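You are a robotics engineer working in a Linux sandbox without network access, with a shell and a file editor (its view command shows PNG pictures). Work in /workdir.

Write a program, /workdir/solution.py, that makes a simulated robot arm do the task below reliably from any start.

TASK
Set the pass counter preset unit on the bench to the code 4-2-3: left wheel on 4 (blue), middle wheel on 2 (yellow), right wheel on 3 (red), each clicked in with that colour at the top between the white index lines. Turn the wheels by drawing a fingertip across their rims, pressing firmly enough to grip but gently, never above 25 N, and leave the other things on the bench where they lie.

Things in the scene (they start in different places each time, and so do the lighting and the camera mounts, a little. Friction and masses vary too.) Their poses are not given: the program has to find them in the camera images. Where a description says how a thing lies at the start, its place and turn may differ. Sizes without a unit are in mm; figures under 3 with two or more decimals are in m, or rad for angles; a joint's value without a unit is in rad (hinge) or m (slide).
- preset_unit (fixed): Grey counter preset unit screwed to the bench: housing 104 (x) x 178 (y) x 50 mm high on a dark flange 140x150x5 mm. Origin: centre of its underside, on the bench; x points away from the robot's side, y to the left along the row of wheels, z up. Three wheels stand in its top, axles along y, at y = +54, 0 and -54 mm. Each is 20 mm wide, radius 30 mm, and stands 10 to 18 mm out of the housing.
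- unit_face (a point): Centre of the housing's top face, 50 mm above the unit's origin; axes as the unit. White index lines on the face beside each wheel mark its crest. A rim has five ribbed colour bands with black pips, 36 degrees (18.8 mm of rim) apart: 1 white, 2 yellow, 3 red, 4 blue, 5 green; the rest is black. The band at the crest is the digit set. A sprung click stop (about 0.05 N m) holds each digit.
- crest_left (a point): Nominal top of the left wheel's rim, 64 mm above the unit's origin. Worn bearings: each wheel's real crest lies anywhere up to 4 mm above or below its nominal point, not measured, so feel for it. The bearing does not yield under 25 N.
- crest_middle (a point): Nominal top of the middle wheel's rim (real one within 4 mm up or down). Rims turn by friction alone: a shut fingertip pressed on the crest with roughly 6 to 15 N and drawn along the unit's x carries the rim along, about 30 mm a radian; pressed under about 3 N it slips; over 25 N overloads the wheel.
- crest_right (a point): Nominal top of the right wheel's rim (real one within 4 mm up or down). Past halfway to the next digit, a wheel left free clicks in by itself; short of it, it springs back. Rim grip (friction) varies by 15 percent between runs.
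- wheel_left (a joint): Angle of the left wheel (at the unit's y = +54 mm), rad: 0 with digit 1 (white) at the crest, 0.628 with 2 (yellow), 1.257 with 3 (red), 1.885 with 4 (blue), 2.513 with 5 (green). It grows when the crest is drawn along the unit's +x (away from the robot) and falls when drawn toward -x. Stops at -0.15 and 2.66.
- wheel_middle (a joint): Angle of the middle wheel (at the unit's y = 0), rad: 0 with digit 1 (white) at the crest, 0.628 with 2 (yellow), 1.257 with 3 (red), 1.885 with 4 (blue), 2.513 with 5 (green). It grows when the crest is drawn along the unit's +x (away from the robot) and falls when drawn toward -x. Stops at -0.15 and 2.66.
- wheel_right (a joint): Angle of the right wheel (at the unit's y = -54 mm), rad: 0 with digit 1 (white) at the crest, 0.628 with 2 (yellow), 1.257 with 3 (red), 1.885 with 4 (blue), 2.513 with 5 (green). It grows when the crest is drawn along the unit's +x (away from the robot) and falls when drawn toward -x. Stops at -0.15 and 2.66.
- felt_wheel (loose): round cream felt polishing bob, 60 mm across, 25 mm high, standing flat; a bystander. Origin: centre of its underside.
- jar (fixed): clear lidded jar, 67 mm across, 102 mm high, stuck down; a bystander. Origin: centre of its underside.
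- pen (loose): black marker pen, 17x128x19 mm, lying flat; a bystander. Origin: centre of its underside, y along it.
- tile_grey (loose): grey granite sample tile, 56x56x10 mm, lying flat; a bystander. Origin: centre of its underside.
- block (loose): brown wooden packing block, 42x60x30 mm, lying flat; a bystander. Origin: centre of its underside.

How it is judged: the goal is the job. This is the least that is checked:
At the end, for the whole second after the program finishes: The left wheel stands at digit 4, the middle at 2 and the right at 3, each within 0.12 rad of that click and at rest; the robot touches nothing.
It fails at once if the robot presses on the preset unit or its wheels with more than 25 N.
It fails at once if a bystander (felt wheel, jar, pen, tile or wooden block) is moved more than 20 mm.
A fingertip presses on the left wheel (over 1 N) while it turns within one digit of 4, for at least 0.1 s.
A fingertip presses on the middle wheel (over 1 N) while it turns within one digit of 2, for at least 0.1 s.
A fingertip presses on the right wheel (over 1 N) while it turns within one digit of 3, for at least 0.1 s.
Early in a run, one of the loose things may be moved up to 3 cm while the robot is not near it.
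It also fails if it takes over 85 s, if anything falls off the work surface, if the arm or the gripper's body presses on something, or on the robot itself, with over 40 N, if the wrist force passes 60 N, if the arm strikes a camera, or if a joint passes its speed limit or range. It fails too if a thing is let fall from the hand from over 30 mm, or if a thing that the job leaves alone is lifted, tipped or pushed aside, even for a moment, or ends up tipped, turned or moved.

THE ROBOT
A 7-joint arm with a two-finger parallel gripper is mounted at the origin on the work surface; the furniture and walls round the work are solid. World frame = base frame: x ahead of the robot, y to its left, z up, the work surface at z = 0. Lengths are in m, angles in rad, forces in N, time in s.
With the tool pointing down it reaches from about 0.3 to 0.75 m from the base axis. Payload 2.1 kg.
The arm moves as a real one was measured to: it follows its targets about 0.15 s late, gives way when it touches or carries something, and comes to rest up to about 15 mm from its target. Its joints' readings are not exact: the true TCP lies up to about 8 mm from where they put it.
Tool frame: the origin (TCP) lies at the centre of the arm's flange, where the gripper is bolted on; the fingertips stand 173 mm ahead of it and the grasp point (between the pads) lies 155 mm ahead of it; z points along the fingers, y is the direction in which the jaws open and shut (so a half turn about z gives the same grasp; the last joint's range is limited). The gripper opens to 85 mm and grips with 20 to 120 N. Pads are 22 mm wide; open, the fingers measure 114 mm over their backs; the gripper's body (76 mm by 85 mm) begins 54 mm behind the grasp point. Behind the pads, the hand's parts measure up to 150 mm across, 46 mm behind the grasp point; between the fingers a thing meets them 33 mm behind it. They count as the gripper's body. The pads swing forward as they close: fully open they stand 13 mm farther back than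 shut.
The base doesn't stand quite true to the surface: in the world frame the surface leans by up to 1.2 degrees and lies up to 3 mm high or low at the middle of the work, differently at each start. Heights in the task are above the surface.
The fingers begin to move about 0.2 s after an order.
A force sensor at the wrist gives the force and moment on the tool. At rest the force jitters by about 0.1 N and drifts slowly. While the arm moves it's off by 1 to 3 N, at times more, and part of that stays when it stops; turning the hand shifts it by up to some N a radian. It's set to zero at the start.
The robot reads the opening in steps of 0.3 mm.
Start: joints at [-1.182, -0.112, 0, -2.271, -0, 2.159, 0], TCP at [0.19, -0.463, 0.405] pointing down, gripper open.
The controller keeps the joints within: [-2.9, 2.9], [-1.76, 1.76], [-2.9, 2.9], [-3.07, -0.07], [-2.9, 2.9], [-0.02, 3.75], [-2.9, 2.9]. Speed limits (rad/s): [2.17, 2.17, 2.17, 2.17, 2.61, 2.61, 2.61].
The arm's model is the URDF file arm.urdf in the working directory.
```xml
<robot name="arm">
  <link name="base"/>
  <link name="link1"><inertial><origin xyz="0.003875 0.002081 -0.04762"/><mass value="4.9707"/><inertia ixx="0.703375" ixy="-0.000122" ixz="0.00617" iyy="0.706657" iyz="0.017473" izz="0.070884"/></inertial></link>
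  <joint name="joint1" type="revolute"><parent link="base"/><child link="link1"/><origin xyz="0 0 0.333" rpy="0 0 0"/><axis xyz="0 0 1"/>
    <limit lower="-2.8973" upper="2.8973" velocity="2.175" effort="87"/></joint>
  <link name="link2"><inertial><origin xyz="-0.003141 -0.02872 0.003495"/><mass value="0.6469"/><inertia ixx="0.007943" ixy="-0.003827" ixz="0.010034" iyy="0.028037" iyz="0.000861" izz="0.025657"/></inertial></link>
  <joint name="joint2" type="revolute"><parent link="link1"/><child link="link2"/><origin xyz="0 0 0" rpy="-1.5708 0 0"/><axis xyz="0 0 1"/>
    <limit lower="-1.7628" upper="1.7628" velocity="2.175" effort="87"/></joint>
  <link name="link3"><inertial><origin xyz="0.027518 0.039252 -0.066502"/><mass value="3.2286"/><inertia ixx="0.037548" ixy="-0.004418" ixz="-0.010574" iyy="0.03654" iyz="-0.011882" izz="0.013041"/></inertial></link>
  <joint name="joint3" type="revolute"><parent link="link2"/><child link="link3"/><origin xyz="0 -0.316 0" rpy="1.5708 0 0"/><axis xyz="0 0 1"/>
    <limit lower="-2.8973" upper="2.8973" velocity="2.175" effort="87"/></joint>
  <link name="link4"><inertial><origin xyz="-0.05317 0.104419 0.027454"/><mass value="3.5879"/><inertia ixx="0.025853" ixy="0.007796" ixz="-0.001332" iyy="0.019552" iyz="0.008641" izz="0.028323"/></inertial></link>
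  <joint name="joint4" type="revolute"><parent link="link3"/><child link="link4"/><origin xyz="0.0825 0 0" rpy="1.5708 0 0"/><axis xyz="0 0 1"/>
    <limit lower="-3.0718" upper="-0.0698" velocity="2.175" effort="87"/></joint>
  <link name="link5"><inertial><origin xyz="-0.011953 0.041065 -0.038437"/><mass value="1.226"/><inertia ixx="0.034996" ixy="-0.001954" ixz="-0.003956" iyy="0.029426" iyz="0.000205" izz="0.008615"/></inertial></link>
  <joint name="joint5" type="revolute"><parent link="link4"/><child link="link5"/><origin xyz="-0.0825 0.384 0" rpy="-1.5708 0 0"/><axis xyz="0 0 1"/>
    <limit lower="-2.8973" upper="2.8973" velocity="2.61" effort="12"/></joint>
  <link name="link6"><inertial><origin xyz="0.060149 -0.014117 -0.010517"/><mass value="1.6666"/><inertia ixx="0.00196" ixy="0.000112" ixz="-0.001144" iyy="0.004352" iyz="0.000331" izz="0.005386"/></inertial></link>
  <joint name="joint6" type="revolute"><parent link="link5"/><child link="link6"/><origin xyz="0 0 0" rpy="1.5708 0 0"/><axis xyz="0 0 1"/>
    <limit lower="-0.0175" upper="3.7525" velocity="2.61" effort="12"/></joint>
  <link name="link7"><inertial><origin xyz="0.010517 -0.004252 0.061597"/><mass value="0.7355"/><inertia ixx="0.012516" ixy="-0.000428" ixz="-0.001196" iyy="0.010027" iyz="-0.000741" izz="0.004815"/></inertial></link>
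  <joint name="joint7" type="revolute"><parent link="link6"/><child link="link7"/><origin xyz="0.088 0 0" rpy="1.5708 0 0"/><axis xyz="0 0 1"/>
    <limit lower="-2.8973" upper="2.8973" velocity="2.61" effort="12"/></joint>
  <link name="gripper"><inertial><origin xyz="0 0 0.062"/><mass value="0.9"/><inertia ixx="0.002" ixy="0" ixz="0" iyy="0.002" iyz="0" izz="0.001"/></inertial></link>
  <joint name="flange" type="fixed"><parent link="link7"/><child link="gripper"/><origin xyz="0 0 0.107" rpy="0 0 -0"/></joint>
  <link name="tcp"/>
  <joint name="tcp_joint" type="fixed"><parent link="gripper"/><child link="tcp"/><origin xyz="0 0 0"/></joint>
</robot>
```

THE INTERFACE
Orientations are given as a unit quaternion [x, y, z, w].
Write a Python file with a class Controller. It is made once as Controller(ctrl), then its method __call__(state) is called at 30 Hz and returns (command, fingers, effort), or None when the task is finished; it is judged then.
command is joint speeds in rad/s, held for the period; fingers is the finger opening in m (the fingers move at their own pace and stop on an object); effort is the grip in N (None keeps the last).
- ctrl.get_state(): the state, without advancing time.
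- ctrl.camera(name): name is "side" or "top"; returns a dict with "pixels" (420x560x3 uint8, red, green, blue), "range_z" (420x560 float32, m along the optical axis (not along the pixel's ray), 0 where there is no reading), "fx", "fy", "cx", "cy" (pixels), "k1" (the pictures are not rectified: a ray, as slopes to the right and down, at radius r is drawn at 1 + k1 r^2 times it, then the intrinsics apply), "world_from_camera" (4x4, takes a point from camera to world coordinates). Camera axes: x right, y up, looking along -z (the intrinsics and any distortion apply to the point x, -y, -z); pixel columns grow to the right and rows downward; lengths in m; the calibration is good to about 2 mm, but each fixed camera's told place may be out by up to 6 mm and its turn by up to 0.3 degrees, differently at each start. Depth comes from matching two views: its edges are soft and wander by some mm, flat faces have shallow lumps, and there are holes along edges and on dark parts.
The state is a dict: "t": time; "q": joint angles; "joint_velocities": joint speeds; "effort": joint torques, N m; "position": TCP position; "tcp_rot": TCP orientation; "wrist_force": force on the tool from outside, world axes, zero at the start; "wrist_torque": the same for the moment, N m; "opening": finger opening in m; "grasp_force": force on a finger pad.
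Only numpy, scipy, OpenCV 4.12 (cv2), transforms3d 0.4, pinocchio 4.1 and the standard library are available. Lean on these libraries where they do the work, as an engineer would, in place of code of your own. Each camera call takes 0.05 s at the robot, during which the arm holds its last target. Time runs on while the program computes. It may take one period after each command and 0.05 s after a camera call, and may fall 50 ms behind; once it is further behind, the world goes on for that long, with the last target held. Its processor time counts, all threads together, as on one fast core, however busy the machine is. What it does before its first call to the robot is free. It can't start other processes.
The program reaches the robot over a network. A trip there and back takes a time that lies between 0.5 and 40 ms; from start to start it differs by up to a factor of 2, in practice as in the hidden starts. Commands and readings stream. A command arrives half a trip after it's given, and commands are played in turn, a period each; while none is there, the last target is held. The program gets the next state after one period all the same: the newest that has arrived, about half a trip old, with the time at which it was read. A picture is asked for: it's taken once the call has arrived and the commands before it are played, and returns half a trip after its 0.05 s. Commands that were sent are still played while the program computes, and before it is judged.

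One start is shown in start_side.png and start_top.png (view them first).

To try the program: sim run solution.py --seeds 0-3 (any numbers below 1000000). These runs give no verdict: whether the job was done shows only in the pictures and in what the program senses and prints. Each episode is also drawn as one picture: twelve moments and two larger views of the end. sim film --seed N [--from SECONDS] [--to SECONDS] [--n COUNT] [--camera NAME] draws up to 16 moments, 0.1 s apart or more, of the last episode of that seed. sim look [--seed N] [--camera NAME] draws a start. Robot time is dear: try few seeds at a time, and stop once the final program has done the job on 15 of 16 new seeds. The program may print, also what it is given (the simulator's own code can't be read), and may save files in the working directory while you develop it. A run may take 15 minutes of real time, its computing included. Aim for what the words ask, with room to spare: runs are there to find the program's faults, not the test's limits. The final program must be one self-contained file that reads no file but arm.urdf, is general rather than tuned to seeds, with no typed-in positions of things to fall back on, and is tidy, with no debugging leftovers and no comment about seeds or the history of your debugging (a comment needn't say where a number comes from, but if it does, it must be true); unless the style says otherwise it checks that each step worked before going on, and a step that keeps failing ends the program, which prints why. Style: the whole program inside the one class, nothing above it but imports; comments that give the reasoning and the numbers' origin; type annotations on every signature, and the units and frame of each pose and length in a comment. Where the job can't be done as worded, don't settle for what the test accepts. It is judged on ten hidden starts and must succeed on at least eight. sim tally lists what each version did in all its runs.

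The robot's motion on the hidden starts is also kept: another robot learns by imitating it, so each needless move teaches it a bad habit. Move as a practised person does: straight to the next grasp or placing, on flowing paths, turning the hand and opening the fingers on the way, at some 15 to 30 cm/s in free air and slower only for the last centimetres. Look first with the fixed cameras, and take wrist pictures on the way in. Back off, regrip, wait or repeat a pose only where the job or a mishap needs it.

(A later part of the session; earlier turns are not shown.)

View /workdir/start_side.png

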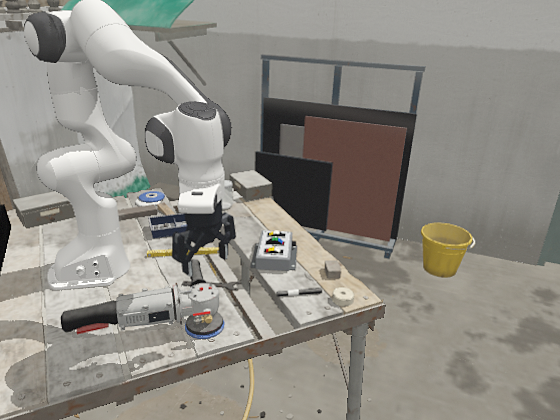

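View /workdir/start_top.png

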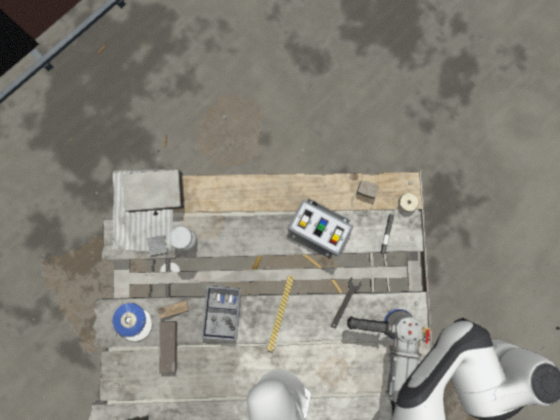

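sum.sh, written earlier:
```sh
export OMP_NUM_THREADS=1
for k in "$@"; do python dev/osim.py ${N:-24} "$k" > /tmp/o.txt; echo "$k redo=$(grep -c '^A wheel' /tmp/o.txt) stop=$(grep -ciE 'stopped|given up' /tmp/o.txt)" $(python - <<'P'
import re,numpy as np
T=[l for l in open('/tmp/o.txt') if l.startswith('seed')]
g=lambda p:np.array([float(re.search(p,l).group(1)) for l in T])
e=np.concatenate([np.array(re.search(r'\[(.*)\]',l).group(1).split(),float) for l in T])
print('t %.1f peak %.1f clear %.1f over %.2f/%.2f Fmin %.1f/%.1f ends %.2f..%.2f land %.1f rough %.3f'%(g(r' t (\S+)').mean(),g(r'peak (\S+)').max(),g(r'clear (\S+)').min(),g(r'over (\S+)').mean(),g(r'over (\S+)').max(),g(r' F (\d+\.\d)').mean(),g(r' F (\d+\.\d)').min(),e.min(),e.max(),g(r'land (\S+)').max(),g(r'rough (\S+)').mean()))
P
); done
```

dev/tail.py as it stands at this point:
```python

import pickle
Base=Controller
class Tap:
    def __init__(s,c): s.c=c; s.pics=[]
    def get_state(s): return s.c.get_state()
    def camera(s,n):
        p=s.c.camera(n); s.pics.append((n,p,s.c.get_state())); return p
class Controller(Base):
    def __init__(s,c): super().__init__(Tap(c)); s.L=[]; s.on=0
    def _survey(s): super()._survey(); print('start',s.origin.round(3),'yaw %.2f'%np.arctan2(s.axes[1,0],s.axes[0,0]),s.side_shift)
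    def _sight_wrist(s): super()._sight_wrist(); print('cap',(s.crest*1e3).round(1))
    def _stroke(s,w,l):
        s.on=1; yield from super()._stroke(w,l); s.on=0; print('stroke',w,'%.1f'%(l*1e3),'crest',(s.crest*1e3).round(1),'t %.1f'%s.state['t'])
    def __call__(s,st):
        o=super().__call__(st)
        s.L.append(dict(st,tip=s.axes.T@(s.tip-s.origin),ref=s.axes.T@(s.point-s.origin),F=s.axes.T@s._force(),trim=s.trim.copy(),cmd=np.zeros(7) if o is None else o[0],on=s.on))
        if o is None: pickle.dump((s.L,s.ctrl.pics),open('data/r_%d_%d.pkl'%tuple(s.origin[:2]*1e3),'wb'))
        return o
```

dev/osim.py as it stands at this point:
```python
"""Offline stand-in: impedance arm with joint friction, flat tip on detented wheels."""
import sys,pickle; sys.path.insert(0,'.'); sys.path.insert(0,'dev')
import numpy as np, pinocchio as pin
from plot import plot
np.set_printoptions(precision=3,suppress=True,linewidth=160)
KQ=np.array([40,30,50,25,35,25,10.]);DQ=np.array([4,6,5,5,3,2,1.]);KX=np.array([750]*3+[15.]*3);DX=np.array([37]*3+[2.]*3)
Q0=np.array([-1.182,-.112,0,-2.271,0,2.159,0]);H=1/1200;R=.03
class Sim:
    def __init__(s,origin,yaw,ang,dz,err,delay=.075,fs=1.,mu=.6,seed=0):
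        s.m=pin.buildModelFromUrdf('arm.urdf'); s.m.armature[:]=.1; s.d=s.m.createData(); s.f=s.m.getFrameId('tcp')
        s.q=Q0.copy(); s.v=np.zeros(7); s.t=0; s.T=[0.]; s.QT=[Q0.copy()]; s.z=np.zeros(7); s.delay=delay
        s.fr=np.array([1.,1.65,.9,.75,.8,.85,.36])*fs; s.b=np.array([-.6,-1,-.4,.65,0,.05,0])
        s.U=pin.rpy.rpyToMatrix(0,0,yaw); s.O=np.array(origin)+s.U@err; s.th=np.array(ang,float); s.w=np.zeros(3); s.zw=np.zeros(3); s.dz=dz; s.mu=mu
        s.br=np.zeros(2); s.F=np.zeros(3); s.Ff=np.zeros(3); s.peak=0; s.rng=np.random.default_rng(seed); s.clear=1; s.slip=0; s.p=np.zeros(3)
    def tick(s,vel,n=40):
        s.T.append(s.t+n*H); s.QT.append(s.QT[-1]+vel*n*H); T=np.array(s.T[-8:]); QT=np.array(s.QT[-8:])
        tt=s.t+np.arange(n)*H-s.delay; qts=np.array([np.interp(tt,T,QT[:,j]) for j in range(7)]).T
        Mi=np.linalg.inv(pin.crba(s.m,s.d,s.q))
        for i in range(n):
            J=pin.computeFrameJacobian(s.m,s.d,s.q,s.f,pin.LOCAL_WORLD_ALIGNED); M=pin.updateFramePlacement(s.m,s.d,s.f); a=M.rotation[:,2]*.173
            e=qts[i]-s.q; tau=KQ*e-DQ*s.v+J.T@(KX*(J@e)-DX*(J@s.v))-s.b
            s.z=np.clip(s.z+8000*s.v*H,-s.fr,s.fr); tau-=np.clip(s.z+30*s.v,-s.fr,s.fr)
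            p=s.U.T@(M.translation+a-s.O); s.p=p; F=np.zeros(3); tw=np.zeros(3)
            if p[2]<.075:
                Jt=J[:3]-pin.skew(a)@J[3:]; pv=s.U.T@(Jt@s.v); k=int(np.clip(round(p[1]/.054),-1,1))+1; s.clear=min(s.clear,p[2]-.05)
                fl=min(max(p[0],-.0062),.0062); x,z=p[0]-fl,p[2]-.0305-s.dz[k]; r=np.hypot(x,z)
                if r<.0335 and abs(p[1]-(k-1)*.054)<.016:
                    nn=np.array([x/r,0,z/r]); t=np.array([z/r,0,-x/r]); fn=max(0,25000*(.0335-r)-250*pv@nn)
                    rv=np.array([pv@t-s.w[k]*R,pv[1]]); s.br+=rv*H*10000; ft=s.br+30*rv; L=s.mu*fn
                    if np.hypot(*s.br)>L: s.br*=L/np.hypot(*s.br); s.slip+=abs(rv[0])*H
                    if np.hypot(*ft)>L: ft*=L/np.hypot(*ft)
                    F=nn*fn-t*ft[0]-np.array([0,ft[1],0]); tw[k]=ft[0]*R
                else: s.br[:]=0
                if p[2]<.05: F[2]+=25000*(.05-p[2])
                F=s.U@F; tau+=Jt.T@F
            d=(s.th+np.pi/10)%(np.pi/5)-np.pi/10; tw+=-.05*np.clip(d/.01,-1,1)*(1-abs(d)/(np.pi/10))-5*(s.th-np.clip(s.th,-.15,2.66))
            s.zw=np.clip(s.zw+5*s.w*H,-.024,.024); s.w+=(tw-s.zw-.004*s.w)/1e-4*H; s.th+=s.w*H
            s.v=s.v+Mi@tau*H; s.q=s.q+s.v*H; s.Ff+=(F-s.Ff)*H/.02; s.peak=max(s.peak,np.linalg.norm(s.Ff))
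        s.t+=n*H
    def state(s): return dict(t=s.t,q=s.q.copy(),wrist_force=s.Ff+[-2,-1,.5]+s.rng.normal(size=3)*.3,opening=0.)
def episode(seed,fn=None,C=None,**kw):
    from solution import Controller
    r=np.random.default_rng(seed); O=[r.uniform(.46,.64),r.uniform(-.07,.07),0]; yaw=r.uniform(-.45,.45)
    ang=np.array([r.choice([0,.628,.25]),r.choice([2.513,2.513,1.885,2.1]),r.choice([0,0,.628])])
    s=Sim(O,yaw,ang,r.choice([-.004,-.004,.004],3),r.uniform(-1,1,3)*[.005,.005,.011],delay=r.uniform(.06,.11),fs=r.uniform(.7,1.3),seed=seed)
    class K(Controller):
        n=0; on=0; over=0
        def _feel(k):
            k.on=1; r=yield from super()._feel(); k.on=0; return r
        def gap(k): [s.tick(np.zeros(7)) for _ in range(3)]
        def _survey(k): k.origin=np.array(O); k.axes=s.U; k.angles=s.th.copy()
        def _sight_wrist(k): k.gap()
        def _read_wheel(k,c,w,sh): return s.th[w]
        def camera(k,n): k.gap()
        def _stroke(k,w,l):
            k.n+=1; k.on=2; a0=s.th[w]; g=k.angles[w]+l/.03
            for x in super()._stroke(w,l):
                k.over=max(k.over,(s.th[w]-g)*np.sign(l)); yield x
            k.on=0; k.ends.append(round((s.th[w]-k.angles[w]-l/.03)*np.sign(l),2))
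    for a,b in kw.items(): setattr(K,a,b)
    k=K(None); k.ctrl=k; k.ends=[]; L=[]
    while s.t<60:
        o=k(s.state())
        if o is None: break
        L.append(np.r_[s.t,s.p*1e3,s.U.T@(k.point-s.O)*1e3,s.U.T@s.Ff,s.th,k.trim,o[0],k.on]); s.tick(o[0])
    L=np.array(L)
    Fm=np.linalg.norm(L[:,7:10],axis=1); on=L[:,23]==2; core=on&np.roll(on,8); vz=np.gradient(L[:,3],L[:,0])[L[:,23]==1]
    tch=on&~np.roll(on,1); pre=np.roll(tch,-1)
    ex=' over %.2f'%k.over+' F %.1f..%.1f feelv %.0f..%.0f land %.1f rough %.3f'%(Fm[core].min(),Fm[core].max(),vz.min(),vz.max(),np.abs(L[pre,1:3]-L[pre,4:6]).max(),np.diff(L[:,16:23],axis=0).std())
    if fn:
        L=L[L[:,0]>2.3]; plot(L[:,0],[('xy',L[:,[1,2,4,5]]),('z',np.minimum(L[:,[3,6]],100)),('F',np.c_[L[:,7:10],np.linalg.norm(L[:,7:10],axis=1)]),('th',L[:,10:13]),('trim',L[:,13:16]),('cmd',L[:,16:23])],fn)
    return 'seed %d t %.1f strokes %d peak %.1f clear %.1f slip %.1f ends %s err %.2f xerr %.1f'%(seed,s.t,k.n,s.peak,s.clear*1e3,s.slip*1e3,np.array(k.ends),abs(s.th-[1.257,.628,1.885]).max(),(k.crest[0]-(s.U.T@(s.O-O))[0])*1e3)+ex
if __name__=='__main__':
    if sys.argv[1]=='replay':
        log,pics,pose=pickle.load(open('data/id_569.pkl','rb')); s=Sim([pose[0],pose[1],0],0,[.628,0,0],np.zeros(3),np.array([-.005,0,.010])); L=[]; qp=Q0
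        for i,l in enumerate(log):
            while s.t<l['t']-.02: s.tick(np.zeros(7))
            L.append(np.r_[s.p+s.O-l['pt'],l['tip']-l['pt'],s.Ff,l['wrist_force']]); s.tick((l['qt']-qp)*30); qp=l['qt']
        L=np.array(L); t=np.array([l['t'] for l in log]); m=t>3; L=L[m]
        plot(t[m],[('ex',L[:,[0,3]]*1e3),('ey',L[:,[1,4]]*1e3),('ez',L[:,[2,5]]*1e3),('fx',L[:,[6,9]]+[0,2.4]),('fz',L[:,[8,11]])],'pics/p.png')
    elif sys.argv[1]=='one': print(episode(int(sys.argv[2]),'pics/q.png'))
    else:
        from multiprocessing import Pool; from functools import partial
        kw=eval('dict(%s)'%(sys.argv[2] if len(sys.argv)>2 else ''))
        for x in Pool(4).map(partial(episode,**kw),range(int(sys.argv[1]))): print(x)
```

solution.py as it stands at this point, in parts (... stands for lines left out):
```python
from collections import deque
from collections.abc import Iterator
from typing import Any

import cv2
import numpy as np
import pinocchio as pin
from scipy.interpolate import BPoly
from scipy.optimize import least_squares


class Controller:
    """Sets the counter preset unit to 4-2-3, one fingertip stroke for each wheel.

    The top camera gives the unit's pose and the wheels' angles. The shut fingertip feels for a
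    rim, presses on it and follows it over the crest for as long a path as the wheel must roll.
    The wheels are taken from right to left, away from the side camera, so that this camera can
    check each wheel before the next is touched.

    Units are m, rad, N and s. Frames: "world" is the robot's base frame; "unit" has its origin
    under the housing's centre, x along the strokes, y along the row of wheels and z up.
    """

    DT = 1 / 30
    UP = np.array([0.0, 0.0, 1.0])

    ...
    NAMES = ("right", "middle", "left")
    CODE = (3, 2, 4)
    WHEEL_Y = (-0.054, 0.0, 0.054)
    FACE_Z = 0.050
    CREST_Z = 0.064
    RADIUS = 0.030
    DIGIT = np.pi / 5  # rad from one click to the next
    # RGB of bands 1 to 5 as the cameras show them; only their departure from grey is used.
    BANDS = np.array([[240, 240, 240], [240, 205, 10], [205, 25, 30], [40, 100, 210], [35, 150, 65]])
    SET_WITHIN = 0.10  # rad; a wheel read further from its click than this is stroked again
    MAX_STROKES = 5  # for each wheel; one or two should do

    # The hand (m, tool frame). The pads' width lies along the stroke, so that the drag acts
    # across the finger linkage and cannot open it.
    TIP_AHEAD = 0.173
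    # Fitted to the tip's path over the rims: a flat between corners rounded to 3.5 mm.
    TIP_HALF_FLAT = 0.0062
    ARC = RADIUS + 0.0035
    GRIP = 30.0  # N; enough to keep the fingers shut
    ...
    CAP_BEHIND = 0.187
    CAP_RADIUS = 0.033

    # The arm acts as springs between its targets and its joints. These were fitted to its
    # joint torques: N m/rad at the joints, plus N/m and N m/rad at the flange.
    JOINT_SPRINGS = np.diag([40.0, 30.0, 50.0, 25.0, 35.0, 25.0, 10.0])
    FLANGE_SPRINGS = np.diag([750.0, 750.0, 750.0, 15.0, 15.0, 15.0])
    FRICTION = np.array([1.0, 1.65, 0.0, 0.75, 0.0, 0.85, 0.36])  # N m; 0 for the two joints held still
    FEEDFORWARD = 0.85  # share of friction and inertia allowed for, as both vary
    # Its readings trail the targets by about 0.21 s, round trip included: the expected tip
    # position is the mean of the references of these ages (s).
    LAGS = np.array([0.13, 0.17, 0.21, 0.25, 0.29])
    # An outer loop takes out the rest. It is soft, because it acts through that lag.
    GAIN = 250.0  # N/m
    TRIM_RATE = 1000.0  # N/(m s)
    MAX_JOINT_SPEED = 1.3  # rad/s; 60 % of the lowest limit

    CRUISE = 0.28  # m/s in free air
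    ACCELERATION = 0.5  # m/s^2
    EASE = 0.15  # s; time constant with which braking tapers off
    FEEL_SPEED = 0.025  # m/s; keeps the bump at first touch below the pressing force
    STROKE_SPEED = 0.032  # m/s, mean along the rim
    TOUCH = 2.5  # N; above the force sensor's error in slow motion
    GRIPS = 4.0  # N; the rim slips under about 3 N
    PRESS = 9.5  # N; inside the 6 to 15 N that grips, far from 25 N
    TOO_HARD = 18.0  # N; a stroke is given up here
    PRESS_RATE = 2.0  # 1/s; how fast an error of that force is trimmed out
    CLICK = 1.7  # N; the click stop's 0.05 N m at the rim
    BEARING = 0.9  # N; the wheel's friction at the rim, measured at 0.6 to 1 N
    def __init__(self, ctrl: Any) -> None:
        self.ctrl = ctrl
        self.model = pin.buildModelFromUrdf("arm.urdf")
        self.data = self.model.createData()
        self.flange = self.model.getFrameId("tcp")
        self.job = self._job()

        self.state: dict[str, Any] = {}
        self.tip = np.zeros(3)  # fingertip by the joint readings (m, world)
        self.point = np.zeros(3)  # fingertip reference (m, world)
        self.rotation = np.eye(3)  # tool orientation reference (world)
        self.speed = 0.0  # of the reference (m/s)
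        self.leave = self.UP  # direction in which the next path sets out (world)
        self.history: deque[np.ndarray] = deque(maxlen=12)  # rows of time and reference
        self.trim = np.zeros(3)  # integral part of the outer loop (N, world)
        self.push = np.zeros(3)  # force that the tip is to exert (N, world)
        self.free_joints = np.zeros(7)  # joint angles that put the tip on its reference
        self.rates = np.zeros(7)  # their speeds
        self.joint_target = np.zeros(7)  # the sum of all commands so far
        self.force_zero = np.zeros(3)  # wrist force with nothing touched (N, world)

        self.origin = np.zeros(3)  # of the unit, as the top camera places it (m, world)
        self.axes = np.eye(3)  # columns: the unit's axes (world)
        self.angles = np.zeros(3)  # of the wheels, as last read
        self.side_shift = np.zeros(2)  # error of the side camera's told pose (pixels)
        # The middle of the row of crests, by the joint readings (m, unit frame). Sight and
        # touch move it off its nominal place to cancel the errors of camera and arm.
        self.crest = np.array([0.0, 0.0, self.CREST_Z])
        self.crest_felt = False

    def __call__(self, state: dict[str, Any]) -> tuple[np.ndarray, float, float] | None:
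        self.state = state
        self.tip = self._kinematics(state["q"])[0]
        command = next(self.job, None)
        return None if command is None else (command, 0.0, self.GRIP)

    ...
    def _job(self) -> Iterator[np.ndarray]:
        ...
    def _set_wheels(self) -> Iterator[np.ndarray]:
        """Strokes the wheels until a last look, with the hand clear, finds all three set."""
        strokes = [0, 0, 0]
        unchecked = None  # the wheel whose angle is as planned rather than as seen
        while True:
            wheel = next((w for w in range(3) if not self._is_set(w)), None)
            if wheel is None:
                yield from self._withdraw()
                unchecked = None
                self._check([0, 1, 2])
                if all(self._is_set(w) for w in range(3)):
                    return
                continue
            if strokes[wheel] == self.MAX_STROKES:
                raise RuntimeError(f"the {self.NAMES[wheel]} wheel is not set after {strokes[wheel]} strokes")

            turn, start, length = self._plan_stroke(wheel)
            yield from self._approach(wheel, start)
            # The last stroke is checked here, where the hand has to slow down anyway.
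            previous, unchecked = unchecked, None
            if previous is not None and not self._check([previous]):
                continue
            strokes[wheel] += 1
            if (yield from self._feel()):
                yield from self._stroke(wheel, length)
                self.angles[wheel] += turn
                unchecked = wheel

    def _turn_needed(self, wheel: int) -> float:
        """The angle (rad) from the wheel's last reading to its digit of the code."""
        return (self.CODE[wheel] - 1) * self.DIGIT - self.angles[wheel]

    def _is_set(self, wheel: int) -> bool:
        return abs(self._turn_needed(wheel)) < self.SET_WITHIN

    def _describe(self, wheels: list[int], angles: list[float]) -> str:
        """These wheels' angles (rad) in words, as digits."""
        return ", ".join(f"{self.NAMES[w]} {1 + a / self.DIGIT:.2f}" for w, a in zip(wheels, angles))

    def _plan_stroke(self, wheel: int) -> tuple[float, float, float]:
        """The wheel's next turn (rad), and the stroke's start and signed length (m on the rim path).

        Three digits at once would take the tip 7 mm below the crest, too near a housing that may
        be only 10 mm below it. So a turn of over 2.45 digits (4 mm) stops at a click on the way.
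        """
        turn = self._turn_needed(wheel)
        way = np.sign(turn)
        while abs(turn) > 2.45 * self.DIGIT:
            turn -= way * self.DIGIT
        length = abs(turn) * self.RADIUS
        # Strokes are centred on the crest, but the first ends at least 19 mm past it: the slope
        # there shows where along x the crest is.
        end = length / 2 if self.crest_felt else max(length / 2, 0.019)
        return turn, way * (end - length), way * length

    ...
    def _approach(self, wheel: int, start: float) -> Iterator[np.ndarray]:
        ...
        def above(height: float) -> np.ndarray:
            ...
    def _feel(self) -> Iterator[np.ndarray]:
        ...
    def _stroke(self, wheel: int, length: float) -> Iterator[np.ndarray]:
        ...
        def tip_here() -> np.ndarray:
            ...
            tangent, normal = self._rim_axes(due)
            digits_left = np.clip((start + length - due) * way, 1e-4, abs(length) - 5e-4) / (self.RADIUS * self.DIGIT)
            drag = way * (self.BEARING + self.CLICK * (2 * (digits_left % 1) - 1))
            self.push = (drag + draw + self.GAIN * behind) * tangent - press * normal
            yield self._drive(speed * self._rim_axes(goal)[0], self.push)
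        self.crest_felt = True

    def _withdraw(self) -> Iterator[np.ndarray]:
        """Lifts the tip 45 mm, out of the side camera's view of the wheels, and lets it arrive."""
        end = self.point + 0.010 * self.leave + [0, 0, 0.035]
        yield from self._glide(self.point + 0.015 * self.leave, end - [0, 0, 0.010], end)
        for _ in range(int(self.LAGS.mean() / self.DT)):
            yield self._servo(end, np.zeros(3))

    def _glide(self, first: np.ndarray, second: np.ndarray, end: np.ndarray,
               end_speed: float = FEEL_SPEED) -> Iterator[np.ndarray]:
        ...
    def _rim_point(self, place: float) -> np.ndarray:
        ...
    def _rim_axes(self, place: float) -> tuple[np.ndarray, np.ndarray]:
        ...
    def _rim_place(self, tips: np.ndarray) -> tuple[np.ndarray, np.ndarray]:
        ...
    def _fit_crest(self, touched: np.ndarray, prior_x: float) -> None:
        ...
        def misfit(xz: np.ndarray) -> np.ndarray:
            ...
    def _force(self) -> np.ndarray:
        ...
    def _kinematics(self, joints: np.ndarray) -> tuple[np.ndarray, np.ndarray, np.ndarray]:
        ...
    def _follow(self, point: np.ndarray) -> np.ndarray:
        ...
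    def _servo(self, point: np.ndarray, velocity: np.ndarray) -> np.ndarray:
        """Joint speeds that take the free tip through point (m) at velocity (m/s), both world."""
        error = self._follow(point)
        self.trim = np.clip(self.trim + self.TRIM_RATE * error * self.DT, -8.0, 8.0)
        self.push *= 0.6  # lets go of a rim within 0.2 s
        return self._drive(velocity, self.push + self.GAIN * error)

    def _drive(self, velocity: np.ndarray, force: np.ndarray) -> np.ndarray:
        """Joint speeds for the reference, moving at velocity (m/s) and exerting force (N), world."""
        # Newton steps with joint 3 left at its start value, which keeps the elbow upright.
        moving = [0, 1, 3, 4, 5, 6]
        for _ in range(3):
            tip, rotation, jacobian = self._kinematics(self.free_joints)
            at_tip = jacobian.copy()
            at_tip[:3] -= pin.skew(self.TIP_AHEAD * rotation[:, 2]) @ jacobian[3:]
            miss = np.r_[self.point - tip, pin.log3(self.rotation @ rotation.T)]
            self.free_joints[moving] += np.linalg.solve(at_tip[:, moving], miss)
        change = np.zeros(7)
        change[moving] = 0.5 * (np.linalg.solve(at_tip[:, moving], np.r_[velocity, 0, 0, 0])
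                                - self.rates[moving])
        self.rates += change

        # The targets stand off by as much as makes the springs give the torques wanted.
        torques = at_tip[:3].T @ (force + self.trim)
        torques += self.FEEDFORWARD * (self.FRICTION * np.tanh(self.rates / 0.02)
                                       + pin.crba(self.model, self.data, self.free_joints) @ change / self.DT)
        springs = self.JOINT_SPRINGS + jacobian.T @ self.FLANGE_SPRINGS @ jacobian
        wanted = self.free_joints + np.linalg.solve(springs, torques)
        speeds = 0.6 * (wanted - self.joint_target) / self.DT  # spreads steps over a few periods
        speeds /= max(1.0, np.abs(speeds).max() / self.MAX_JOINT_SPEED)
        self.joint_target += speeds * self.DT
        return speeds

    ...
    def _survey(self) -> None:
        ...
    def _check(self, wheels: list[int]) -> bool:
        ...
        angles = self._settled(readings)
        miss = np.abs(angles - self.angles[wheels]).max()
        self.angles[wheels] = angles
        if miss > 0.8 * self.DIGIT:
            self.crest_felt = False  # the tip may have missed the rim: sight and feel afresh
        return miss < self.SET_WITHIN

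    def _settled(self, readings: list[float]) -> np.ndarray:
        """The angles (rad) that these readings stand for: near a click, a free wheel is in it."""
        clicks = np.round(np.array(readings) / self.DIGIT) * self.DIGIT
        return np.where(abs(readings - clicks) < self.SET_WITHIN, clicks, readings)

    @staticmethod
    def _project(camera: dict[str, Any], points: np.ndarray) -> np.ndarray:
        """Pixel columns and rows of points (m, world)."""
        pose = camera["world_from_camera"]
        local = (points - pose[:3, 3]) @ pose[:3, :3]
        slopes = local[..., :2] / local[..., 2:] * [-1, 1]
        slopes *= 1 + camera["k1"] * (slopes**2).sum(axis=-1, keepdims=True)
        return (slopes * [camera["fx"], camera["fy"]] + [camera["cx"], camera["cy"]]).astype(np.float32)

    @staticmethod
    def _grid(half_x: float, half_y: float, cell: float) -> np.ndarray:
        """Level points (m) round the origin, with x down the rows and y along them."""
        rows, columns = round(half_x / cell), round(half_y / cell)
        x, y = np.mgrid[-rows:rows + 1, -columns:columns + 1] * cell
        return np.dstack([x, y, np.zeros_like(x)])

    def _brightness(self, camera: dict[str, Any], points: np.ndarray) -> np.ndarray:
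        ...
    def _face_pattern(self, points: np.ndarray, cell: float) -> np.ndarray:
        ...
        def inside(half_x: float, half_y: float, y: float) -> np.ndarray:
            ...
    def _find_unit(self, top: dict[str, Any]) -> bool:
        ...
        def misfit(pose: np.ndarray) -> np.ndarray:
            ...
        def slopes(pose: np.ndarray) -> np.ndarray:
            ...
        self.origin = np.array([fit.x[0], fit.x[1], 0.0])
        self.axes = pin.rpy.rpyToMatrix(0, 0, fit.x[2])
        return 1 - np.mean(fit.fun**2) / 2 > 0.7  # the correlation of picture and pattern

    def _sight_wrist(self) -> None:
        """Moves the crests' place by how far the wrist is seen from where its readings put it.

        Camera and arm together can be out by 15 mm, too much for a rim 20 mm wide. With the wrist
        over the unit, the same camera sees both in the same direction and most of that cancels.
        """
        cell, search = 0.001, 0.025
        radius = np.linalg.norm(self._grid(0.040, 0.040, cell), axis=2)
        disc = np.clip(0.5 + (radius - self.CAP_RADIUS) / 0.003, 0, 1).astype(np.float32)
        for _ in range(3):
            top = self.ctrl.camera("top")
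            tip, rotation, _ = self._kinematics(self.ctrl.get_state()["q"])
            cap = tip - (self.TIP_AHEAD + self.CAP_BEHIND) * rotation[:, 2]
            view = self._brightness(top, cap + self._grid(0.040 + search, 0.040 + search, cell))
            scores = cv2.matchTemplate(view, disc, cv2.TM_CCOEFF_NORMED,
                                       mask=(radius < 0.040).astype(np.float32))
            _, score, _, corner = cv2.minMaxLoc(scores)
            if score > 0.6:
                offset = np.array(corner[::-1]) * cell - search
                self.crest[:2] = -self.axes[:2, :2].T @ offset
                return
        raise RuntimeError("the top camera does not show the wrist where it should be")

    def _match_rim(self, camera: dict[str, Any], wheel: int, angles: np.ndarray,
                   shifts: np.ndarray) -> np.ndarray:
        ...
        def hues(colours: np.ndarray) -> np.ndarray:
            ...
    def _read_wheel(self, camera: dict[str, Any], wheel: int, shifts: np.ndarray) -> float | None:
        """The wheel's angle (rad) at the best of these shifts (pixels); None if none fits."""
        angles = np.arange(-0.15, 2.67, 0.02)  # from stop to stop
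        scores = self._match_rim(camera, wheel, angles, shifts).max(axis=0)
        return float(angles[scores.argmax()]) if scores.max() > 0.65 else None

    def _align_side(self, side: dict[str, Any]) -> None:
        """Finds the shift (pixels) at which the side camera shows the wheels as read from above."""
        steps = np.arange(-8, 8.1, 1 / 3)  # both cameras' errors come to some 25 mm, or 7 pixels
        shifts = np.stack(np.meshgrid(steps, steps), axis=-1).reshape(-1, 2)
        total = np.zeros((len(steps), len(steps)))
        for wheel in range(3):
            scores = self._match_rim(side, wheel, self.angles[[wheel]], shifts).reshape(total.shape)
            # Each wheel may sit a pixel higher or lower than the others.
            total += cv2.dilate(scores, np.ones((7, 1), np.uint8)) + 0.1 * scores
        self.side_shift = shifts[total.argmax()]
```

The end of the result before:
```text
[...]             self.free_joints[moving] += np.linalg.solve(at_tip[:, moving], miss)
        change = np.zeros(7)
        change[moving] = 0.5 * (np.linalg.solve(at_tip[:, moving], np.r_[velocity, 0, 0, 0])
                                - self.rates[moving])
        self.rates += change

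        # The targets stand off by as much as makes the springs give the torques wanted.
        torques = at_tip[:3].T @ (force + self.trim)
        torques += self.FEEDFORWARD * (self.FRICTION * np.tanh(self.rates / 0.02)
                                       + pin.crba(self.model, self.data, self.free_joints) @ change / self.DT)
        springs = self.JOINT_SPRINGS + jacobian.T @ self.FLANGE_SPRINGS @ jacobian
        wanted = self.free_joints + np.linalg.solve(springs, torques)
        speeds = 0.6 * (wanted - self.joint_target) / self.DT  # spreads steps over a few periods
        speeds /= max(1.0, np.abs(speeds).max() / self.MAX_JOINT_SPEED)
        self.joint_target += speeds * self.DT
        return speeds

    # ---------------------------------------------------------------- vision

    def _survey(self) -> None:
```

```bash
cd /workdir; python - <<'E'
s=open('solution.py').read()
def rep(a,b):
    global s
    assert s.count(a)==1,a
    s=s.replace(a,b)
def between(a,b,new):
    global s
    i=s.index(a); j=s.index(b,i); s=s[:i]+new+s[j:]
rep("import Iterator","import Generator, Iterator")
between('    """Sets the counter','    Units are m','''    """Sets the counter preset unit to 4-2-3 by drawing the shut fingertip across its wheels.

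    The top camera gives the unit's pose and the wheels' angles. The tip feels for a rim, presses
    on it and follows it over the crest for as long a path as the wheel must roll. The wheels are
    taken from right to left, away from the side camera, so that the hand never hides the wheel
    just turned and that camera can check each stroke before the next begins.

''')
between("    SET_WITHIN =","    MAX_STROKES",'''    # A free wheel this near a click (rad) is drawn into it; wheels were seen to stick from
    # 0.16 rad on. Readings are good to about 0.06 rad, so this tells the two apart.
    SET_WITHIN = 0.11
''')
rep("    FRICTION = np.array([1.0, 1.65, 0.0, 0.75, 0.0, 0.85, 0.36])  # N m; 0 for the two joints held still\n","    # Dry friction (N m), read off the same torques; left out for joints 3 and 5, which hardly turn.\n    FRICTION = np.array([1.0, 1.65, 0.0, 0.75, 0.0, 0.85, 0.36])\n")
rep("    FEEL_SPEED = 0.025  # m/s; keeps the bump at first touch below the pressing force","    FEEL_SPEED = 0.025  # m/s; keeps the bump at first touch to about the pressing force")
rep("STROKE_SPEED = 0.032  # m/s, mean along the rim","STROKE_SPEED = 0.032  # m/s along the rim, plus 0.4 s a stroke for starting and stopping")
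rep("        self.force_zero = np.zeros(3)","        self.forces: deque[np.ndarray] = deque(maxlen=9)  # latest wrist forces (N, world)\n        self.force_zero = np.zeros(3)")
rep("        command = next(","        self.forces.append(state[\"wrist_force\"])\n        command = next(")
rep("# of the wheels, as last read","# of the wheels, as last seen or turned to (rad)")
rep("# their speeds","# their speeds (rad/s)")
rep("the wheel whose angle is as planned rather than as seen","the wheel turned since it was last seen")
between("                raise RuntimeError(f\"the {self.NAMES[wheel]} wheel is not","            yield from self._approach",'''                raise RuntimeError(f"the {self.NAMES[wheel]} wheel is not set after {strokes[wheel]} tries")

            start, length = self._plan_stroke(wheel)
''')
rep('''                yield from self._stroke(wheel, length)
                self.angles[wheel] += turn
''','''                rolled = yield from self._stroke(wheel, length)
                self.angles[wheel] = self._settled(self.angles[wheel] + rolled / self.RADIUS)
''')
rep("from the wheel's last reading to","from where the wheel stands to")
rep('''tuple[float, float, float]:
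        """The wheel's next turn (rad), and the stroke's start and signed length (m on the rim path).''','''tuple[float, float]:
        """The start and signed length of the wheel's next stroke (m along the rim path).''')
rep("So a turn of over 2.45 digits (4 mm) stops at a click on the way.","So a stroke turns at most 2.45 digits (4 mm below), and a\n        longer turn pauses at a click on the way.")
rep("return turn, way","return way")
between("    def _feel","    def _withdraw",'''    def _feel(self) -> Generator[np.ndarray, None, bool]:
        """Sinks until the tip touches; returns whether it did.

        It sinks straight down, so that where it lands on the rim does not depend on the crest's
        unknown height. The force sensor's offset, which every move shifts, is taken on the way.
        """
        sink = -self.FEEL_SPEED * self.UP
        floor = self.point[2] - 0.045  # m; twice the doubt about the height, and the arm's lag
        free = list(self.forces)
        self.speed = 0.0
        while self.point[2] > floor:
            self.force_zero = np.median(free, axis=0)
            if self._force()[2] > self.TOUCH:
                return True
            yield self._servo(self.point + sink * self.DT, sink)
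            free.append(self.state["wrist_force"])
        print("No rim felt where one was expected.")
        self.crest_felt = False
        return False

    def _stroke(self, wheel: int, length: float) -> Generator[np.ndarray, None, float]:
        """Rolls the rim just touched by length; returns how far it went (m, positive along unit x)."""
        wheel_origin = self.origin + self.axes[:, 1] * self.WHEEL_Y[wheel]  # m, world
        touched = [self.axes.T @ (self.tip - wheel_origin)]  # tips on the rim (m, unit axes)
        prior_x = self.crest[0]
        self._fit_crest(np.array(touched), prior_x)
        self.crest_felt = True
        self.history.clear()  # the tip has stopped on the rim, whatever the references were
        duration = 0.4 + abs(length) / self.STROKE_SPEED
        clock = 0.0
        press, draw = self.PRESS, 0.0  # N, trimmed as it goes: into the rim and along it
        for _ in range(int((duration + 2.5) / self.DT)):
            tip = self.axes.T @ (self.tip - wheel_origin)
            pressing = self._force() @ self.leave
            gripping = pressing > self.GRIPS
            if gripping:
                touched.append(tip)
                self._fit_crest(np.array(touched), prior_x)
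                clock += self.DT  # the stroke only advances while the tip grips
            (start, place), (_, gap) = self._rim_place(np.array([touched[0], tip]) - self.crest)
            self.leave = self._rim_axes(place)[1]
            if gap < -0.004 or np.linalg.norm(self._force()) > self.TOO_HARD:
                print("Stroke given up:", "no rim under the tip." if gap < -0.004 else "too much force.")
                break
            # Done once the tip has all but stopped, near enough for the click stop to take over.
            slow = np.linalg.norm(touched[-1] - touched[-3:][0]) / (2 * self.DT) < 0.025
            if clock > duration and slow and abs(start + length - place) < 0.002:
                break

            phase = np.pi * min(clock / duration, 1.0)
            goal = start + length * (1 - np.cos(phase)) / 2
            speed = gripping * length * np.sin(phase) * np.pi / (2 * duration)
            error = self._follow(wheel_origin + self.axes @ (self.crest + self._rim_point(goal)))
            behind = error @ self._rim_axes(place)[0]
            draw += self.TRIM_RATE * behind * self.DT
            press += self.PRESS_RATE * (self.PRESS - pressing) * self.DT
            # The push takes effect when the tip is about halfway to the goal. The wheel is all but
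            # free, so the press must point at its axle.
            due = (place + goal) / 2
            tangent, normal = self._rim_axes(due)
            drag = self._drag(due - start, length)
            self.push = (drag + draw + self.GAIN * behind) * tangent - press * normal
            yield self._drive(speed * self._rim_axes(goal)[0], self.push)
        return place - start

    def _drag(self, rolled: float, length: float) -> float:
        """The force (N) along the rim that turns the wheel, rolled (m) into a stroke of length (m).

        The click stop holds the wheel back on leaving a digit and draws it on towards the next,
        in a sawtooth. Allowing for that keeps the soft arm from sticking and then jumping.
        """
        way = np.sign(length)
        to_go = np.clip((length - rolled) * way, 0.0, abs(length) - 0.0005)  # off the first click
        to_click = to_go / (self.RADIUS * self.DIGIT) % 1
        return way * (self.BEARING + self.CLICK * (2 * to_click - 1))

''')
between("    def _settled","    @staticmethod\n    def _project",'''    def _settled(self, angles: float | list[float]) -> np.ndarray:
        """Where wheels found at these angles (rad) really stand: near a click, they are in it."""
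        clicks = np.round(np.array(angles) / self.DIGIT) * self.DIGIT
        return np.where(abs(angles - clicks) < self.SET_WITHIN, clicks, angles)

''')
between("        change = np.zeros(7)","        springs = self.JOINT",'''        rates = np.zeros(7)
        rates[moving] = np.linalg.solve(at_tip[:, moving], np.r_[velocity, 0, 0, 0])
        acceleration = 0.5 * (rates - self.rates) / self.DT  # smoothed over about two periods
        self.rates += acceleration * self.DT

        # The targets stand off by as much as makes the springs give the torques wanted.
        inertia = pin.crba(self.model, self.data, self.free_joints) @ acceleration
        friction = self.FRICTION * np.tanh(self.rates / 0.02)
        torques = at_tip[:3].T @ (force + self.trim) + self.FEEDFORWARD * (inertia + friction)
''')
rep("        self.trim = np.clip(self.trim + self.TRIM_RATE * error * self.DT, -8.0, 8.0)\n","        # Bounded, so that it cannot wind up against an obstacle.\n        self.trim = np.clip(self.trim + self.TRIM_RATE * error * self.DT, -8.0, 8.0)\n")
rep("< 2.0**2\n","< 1.5**2  # pixels on or beside the rim\n"); rep("0.7**2","0.55**2"); rep("8.1, 1 / 3)  # both cameras' errors come to some 25 mm, or 7 pixels","8.1, 0.25)  # both cameras' errors can add up to 27 mm, or 8 pixels"); rep("(7, 1)","(9, 1)")
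rep("if scores.max() > 0.65 else None","if scores.max() > 0.6 else None  # true fits reach 0.9")
rep("can be out by 15 mm, too much for a rim 20 mm wide. With the wrist\n        over the unit, the same camera sees both in the same direction and most of that cancels.","can be out by 20 mm, too much for a rim 20 mm wide. With the wrist\n        over the unit, the same camera sees both in the same direction and most of that cancels.")
rep("        \"\"\"Lifts the tip 45 mm, out","        \"\"\"Lifts the tip some 45 mm, out")
open('solution.py','w').write(s)
s=open('dev/tail.py').read()
rep("s.on=1; yield from super()._stroke(w,l); s.on=0;","s.on=1; r=yield from super()._stroke(w,l); s.on=0;"); rep("'%.1f'%(l*1e3),","'%.1f %.1f'%(l*1e3,r*1e3),"); rep("s.state['t'])\n","s.state['t']); return r\n")
open('dev/tail.py','w').write(s)
s=open('dev/osim.py').read()
rep("            for x in super()._stroke(w,l):\n                k.over","            G=super()._stroke(w,l)\n            while 1:\n                try: x=next(G)\n                except StopIteration as e: r=e.value; break\n                k.over")
rep("*np.sign(l),2))\n","*np.sign(l),2)); return r\n")
rep("    def state(s): return dict(t=s.t,q=s.q.copy(),wrist_force=s.Ff+","    def state(s): return dict(t=s.t,q=s.q.copy(),wrist_force=np.array([0,0,4.])*(abs(s.t-SPIKE)<.017)+s.Ff+")
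rep("H=1/1200;","H=1/1200;import os;SPIKE=float(os.environ.get('SPIKE',-1));")
open('dev/osim.py','w').write(s)
E
sed -i "s/grep -c 'XX'/grep -cE 'strokes [6-9]'/" dev/sum.sh; N=40 bash dev/sum.sh ""; echo false-touch; for t in 3.3 6.3; do SPIKE=$t OMP_NUM_THREADS=1 python dev/osim.py 8 | grep -E "^seed|Stroke|Stopped|No rim" | cut -c1-120; done; awk 'length>110' solution.py
cat solution.py dev/tail.py > dev/logged.py; rm data/r_*; sim run dev/logged.py --seeds 2,4,5,6
```

```text
 redo=0 stop=0 t 16.1 peak 14.8 clear 3.5 over 0.03/0.09 Fmin 8.1/6.5 ends -0.07..0.07 land 2.3 rough 0.042
false-touch
Stroke given up: no rim under the tip.
Stroke given up: no rim under the tip.
Stroke given up: no rim under the tip.
Stroke given up: no rim under the tip.
Stroke given up: no rim under the tip.
Stroke given up: no rim under the tip.
seed 0 t 19.0 strokes 6 peak 13.4 clear 6.7 slip 1.9 ends [-1.26  0.02  0.    0.    0.01  0.01] err 0.00 xerr -0.2 over 
seed 1 t 16.8 strokes 5 peak 13.6 clear 7.2 slip 1.7 ends [-1.01 -0.06 -0.   -0.02 -0.05] err 0.00 xerr -0.2 over 0.00 F
seed 2 t 18.3 strokes 6 peak 13.0 clear 8.8 slip 1.8 ends [-0.63  0.01  0.    0.    0.01 -0.  ] err 0.00 xerr 0.2 over 0
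seed 3 t 16.0 strokes 5 peak 12.4 clear 7.1 slip 2.5 ends [-1.01 -0.04 -0.   -0.03 -0.05] err 0.00 xerr -0.0 over 0.00 F
seed 4 t 17.7 strokes 5 peak 13.0 clear 5.5 slip 2.0 ends [ 0.    0.    0.    0.   -0.01] err 0.00 xerr -0.1 over 0.05 F
seed 5 t 15.4 strokes 4 peak 13.3 clear 5.9 slip 1.9 ends [0.01 0.06 0.01 0.03] err 0.00 xerr -0.0 over 0.09 F 8.3..13.3
seed 6 t 18.1 strokes 6 peak 11.9 clear 6.9 slip 3.9 ends [-0.63 -0.04 -0.02 -0.03 -0.01 -0.05] err 0.00 xerr -0.1 over 
seed 7 t 18.5 strokes 6 peak 12.6 clear 6.4 slip 2.7 ends [-1.01 -0.01 -0.   -0.03  0.   -0.04] err 0.00 xerr 0.0 over 0
Stroke given up: no rim under the tip.
Stroke given up: no rim under the tip.
seed 0 t 19.0 strokes 6 peak 12.8 clear 6.7 slip 1.5 ends [ 0.03 -1.26  0.    0.01  0.01  0.01] err 0.00 xerr -0.1 over 
seed 1 t 15.4 strokes 4 peak 14.1 clear 7.2 slip 1.6 ends [-0.01 -0.   -0.01 -0.04] err 0.00 xerr -0.2 over 0.01 F 8.3..
seed 2 t 16.8 strokes 5 peak 12.7 clear 5.4 slip 1.7 ends [-0.01  0.   -0.02  0.01 -0.  ] err 0.00 xerr 0.2 over 0.02 F 
seed 3 t 15.9 strokes 5 peak 12.0 clear 6.9 slip 2.4 ends [-0.02 -1.26 -0.   -0.03 -0.05] err 0.00 xerr 0.0 over 0.00 F 
seed 4 t 17.7 strokes 5 peak 13.0 clear 5.5 slip 2.0 ends [ 0.    0.    0.    0.   -0.01] err 0.00 xerr -0.1 over 0.05 F
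seed 5 t 15.5 strokes 4 peak 13.3 clear 5.9 slip 1.9 ends [0.01 0.06 0.01 0.03] err 0.00 xerr -0.0 over 0.09 F 8.3..13.3
seed 6 t 16.6 strokes 5 peak 13.1 clear 6.7 slip 2.4 ends [-0.   -0.1  -0.06 -0.01 -0.05] err 0.00 xerr -0.1 over 0.00 F
seed 7 t 17.0 strokes 5 peak 12.7 clear 4.5 slip 2.8 ends [ 0.   -0.   -0.02  0.01 -0.04] err 0.00 xerr -0.0 over 0.01 F
seed 2: ran (16.37 s, 0.22 s of it while the program computed)
  peaks (forces smoothed over 0.04 s; joint_speed as a share of its limit): {'wrist_N': 12.77, 'joint_speed': 0.29}
  printed:
    Seen from above: right 0.95, middle 4.99, left 1.94
    start [ 0.55  -0.049  0.   ] yaw -0.25 [-1.5 -0.5]
    cap [-3.9  3.1 64. ]
    stroke 0 37.7 36.5 crest [-0.9  3.1 66.6] t 5.6
    Seen from the side: right 3.02
    stroke 1 -37.7 -36.0 crest [-0.9  3.1 64.3] t 8.8
    Seen from the side: middle 3.02
    stroke 1 -18.8 -17.7 crest [-0.7  3.1 64.3] t 11.1
    Seen from the side: middle 2.00
    stroke 2 37.7 36.3 crest [-0.8  3.1 63.5] t 14.2
    Seen from the side: right 3.02, middle 2.00, left 4.04
    The code is set.
seed 4: ran (13.39 s, 0.23 s of it while the program computed)
  peaks (forces smoothed over 0.04 s; joint_speed as a share of its limit): {'wrist_N': 12.48, 'joint_speed': 0.32}
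  printed:
    Seen from above: right 1.94, middle 4.01, left 1.94
    start [0.479 0.037 0.   ] yaw -0.15 [ 0.75 -0.5 ]
    cap [ 4.6  2.7 64. ]
    stroke 0 18.8 17.3 crest [ 6.9  2.7 71.5] t 4.9
    Seen from the side: right 3.02
    stroke 1 -37.7 -36.6 crest [ 8.6  2.7 73.8] t 7.9
    Seen from the side: middle 2.00
    stroke 2 37.7 36.5 crest [ 8.7  2.7 68. ] t 11.2
    Seen from the side: right 3.02, middle 2.00, left 3.98
    The code is set.
seed 5: ran (16.59 s, 0.15 s of it while the program computed)
  peaks (forces smoothed over 0.04 s; joint_speed as a share of its limit): {'wrist_N': 11.9, 'joint_speed': 0.28}
  printed:
    Seen from above: right 1.27, middle 4.01, left 0.95
    start [0.624 0.024 0.   ] yaw -0.07 [-0.5 -0.5]
    cap [ 1.7  4.1 64. ]
    stroke 0 32.6 30.6 crest [ 4.8  4.1 70.5] t 5.7
    Seen from the side: right 2.99
    stroke 1 -37.7 -36.0 crest [ 5.   4.1 63.8] t 9.1
    Seen from the side: middle 1.97
    stroke 2 37.7 36.1 crest [ 5.1  4.1 64.8] t 12.1
    Seen from the side: left 2.99
    stroke 2 18.8 17.1 crest [ 4.7  4.1 64.9] t 14.4
    Seen from the side: right 2.99, middle 1.97, left 4.01
    The code is set.
seed 6: ran (15.54 s, 0.2 s of it while the program computed)
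  peaks (forces smoothed over 0.04 s; joint_speed as a share of its limit): {'wrist_N': 12.75, 'joint_speed': 0.28}
  printed:
    Seen from above: right 1.97, middle 4.99, left 1.94
    start [ 0.564 -0.044  0.   ] yaw -0.07 [ 0.75 -1.75]
    cap [ 0.6  5.1 64. ]
    stroke 0 18.8 17.5 crest [ 1.1  5.1 66.6] t 5.1
    Seen from the side: right 2.99
    stroke 1 -37.7 -36.2 crest [ 1.8  5.1 71.1] t 8.0
    Seen from the side: middle 2.99
    stroke 1 -18.8 -17.6 crest [ 2.1  5.1 71.1] t 10.3
    Seen from the side: middle 2.00
    stroke 2 37.7 36.0 crest [ 1.9  5.1 68.5] t 13.4
    Seen from the side: right 2.99, middle 2.00, left 4.04
    The code is set.
seed 2 drawn, picture: /workdir/pics/film_14_2.png
seed 4 drawn, picture: /workdir/pics/film_14_4.png
seed 5 drawn, picture: /workdir/pics/film_14_5.png
seed 6 drawn, picture: /workdir/pics/film_14_6.png
4 run
```

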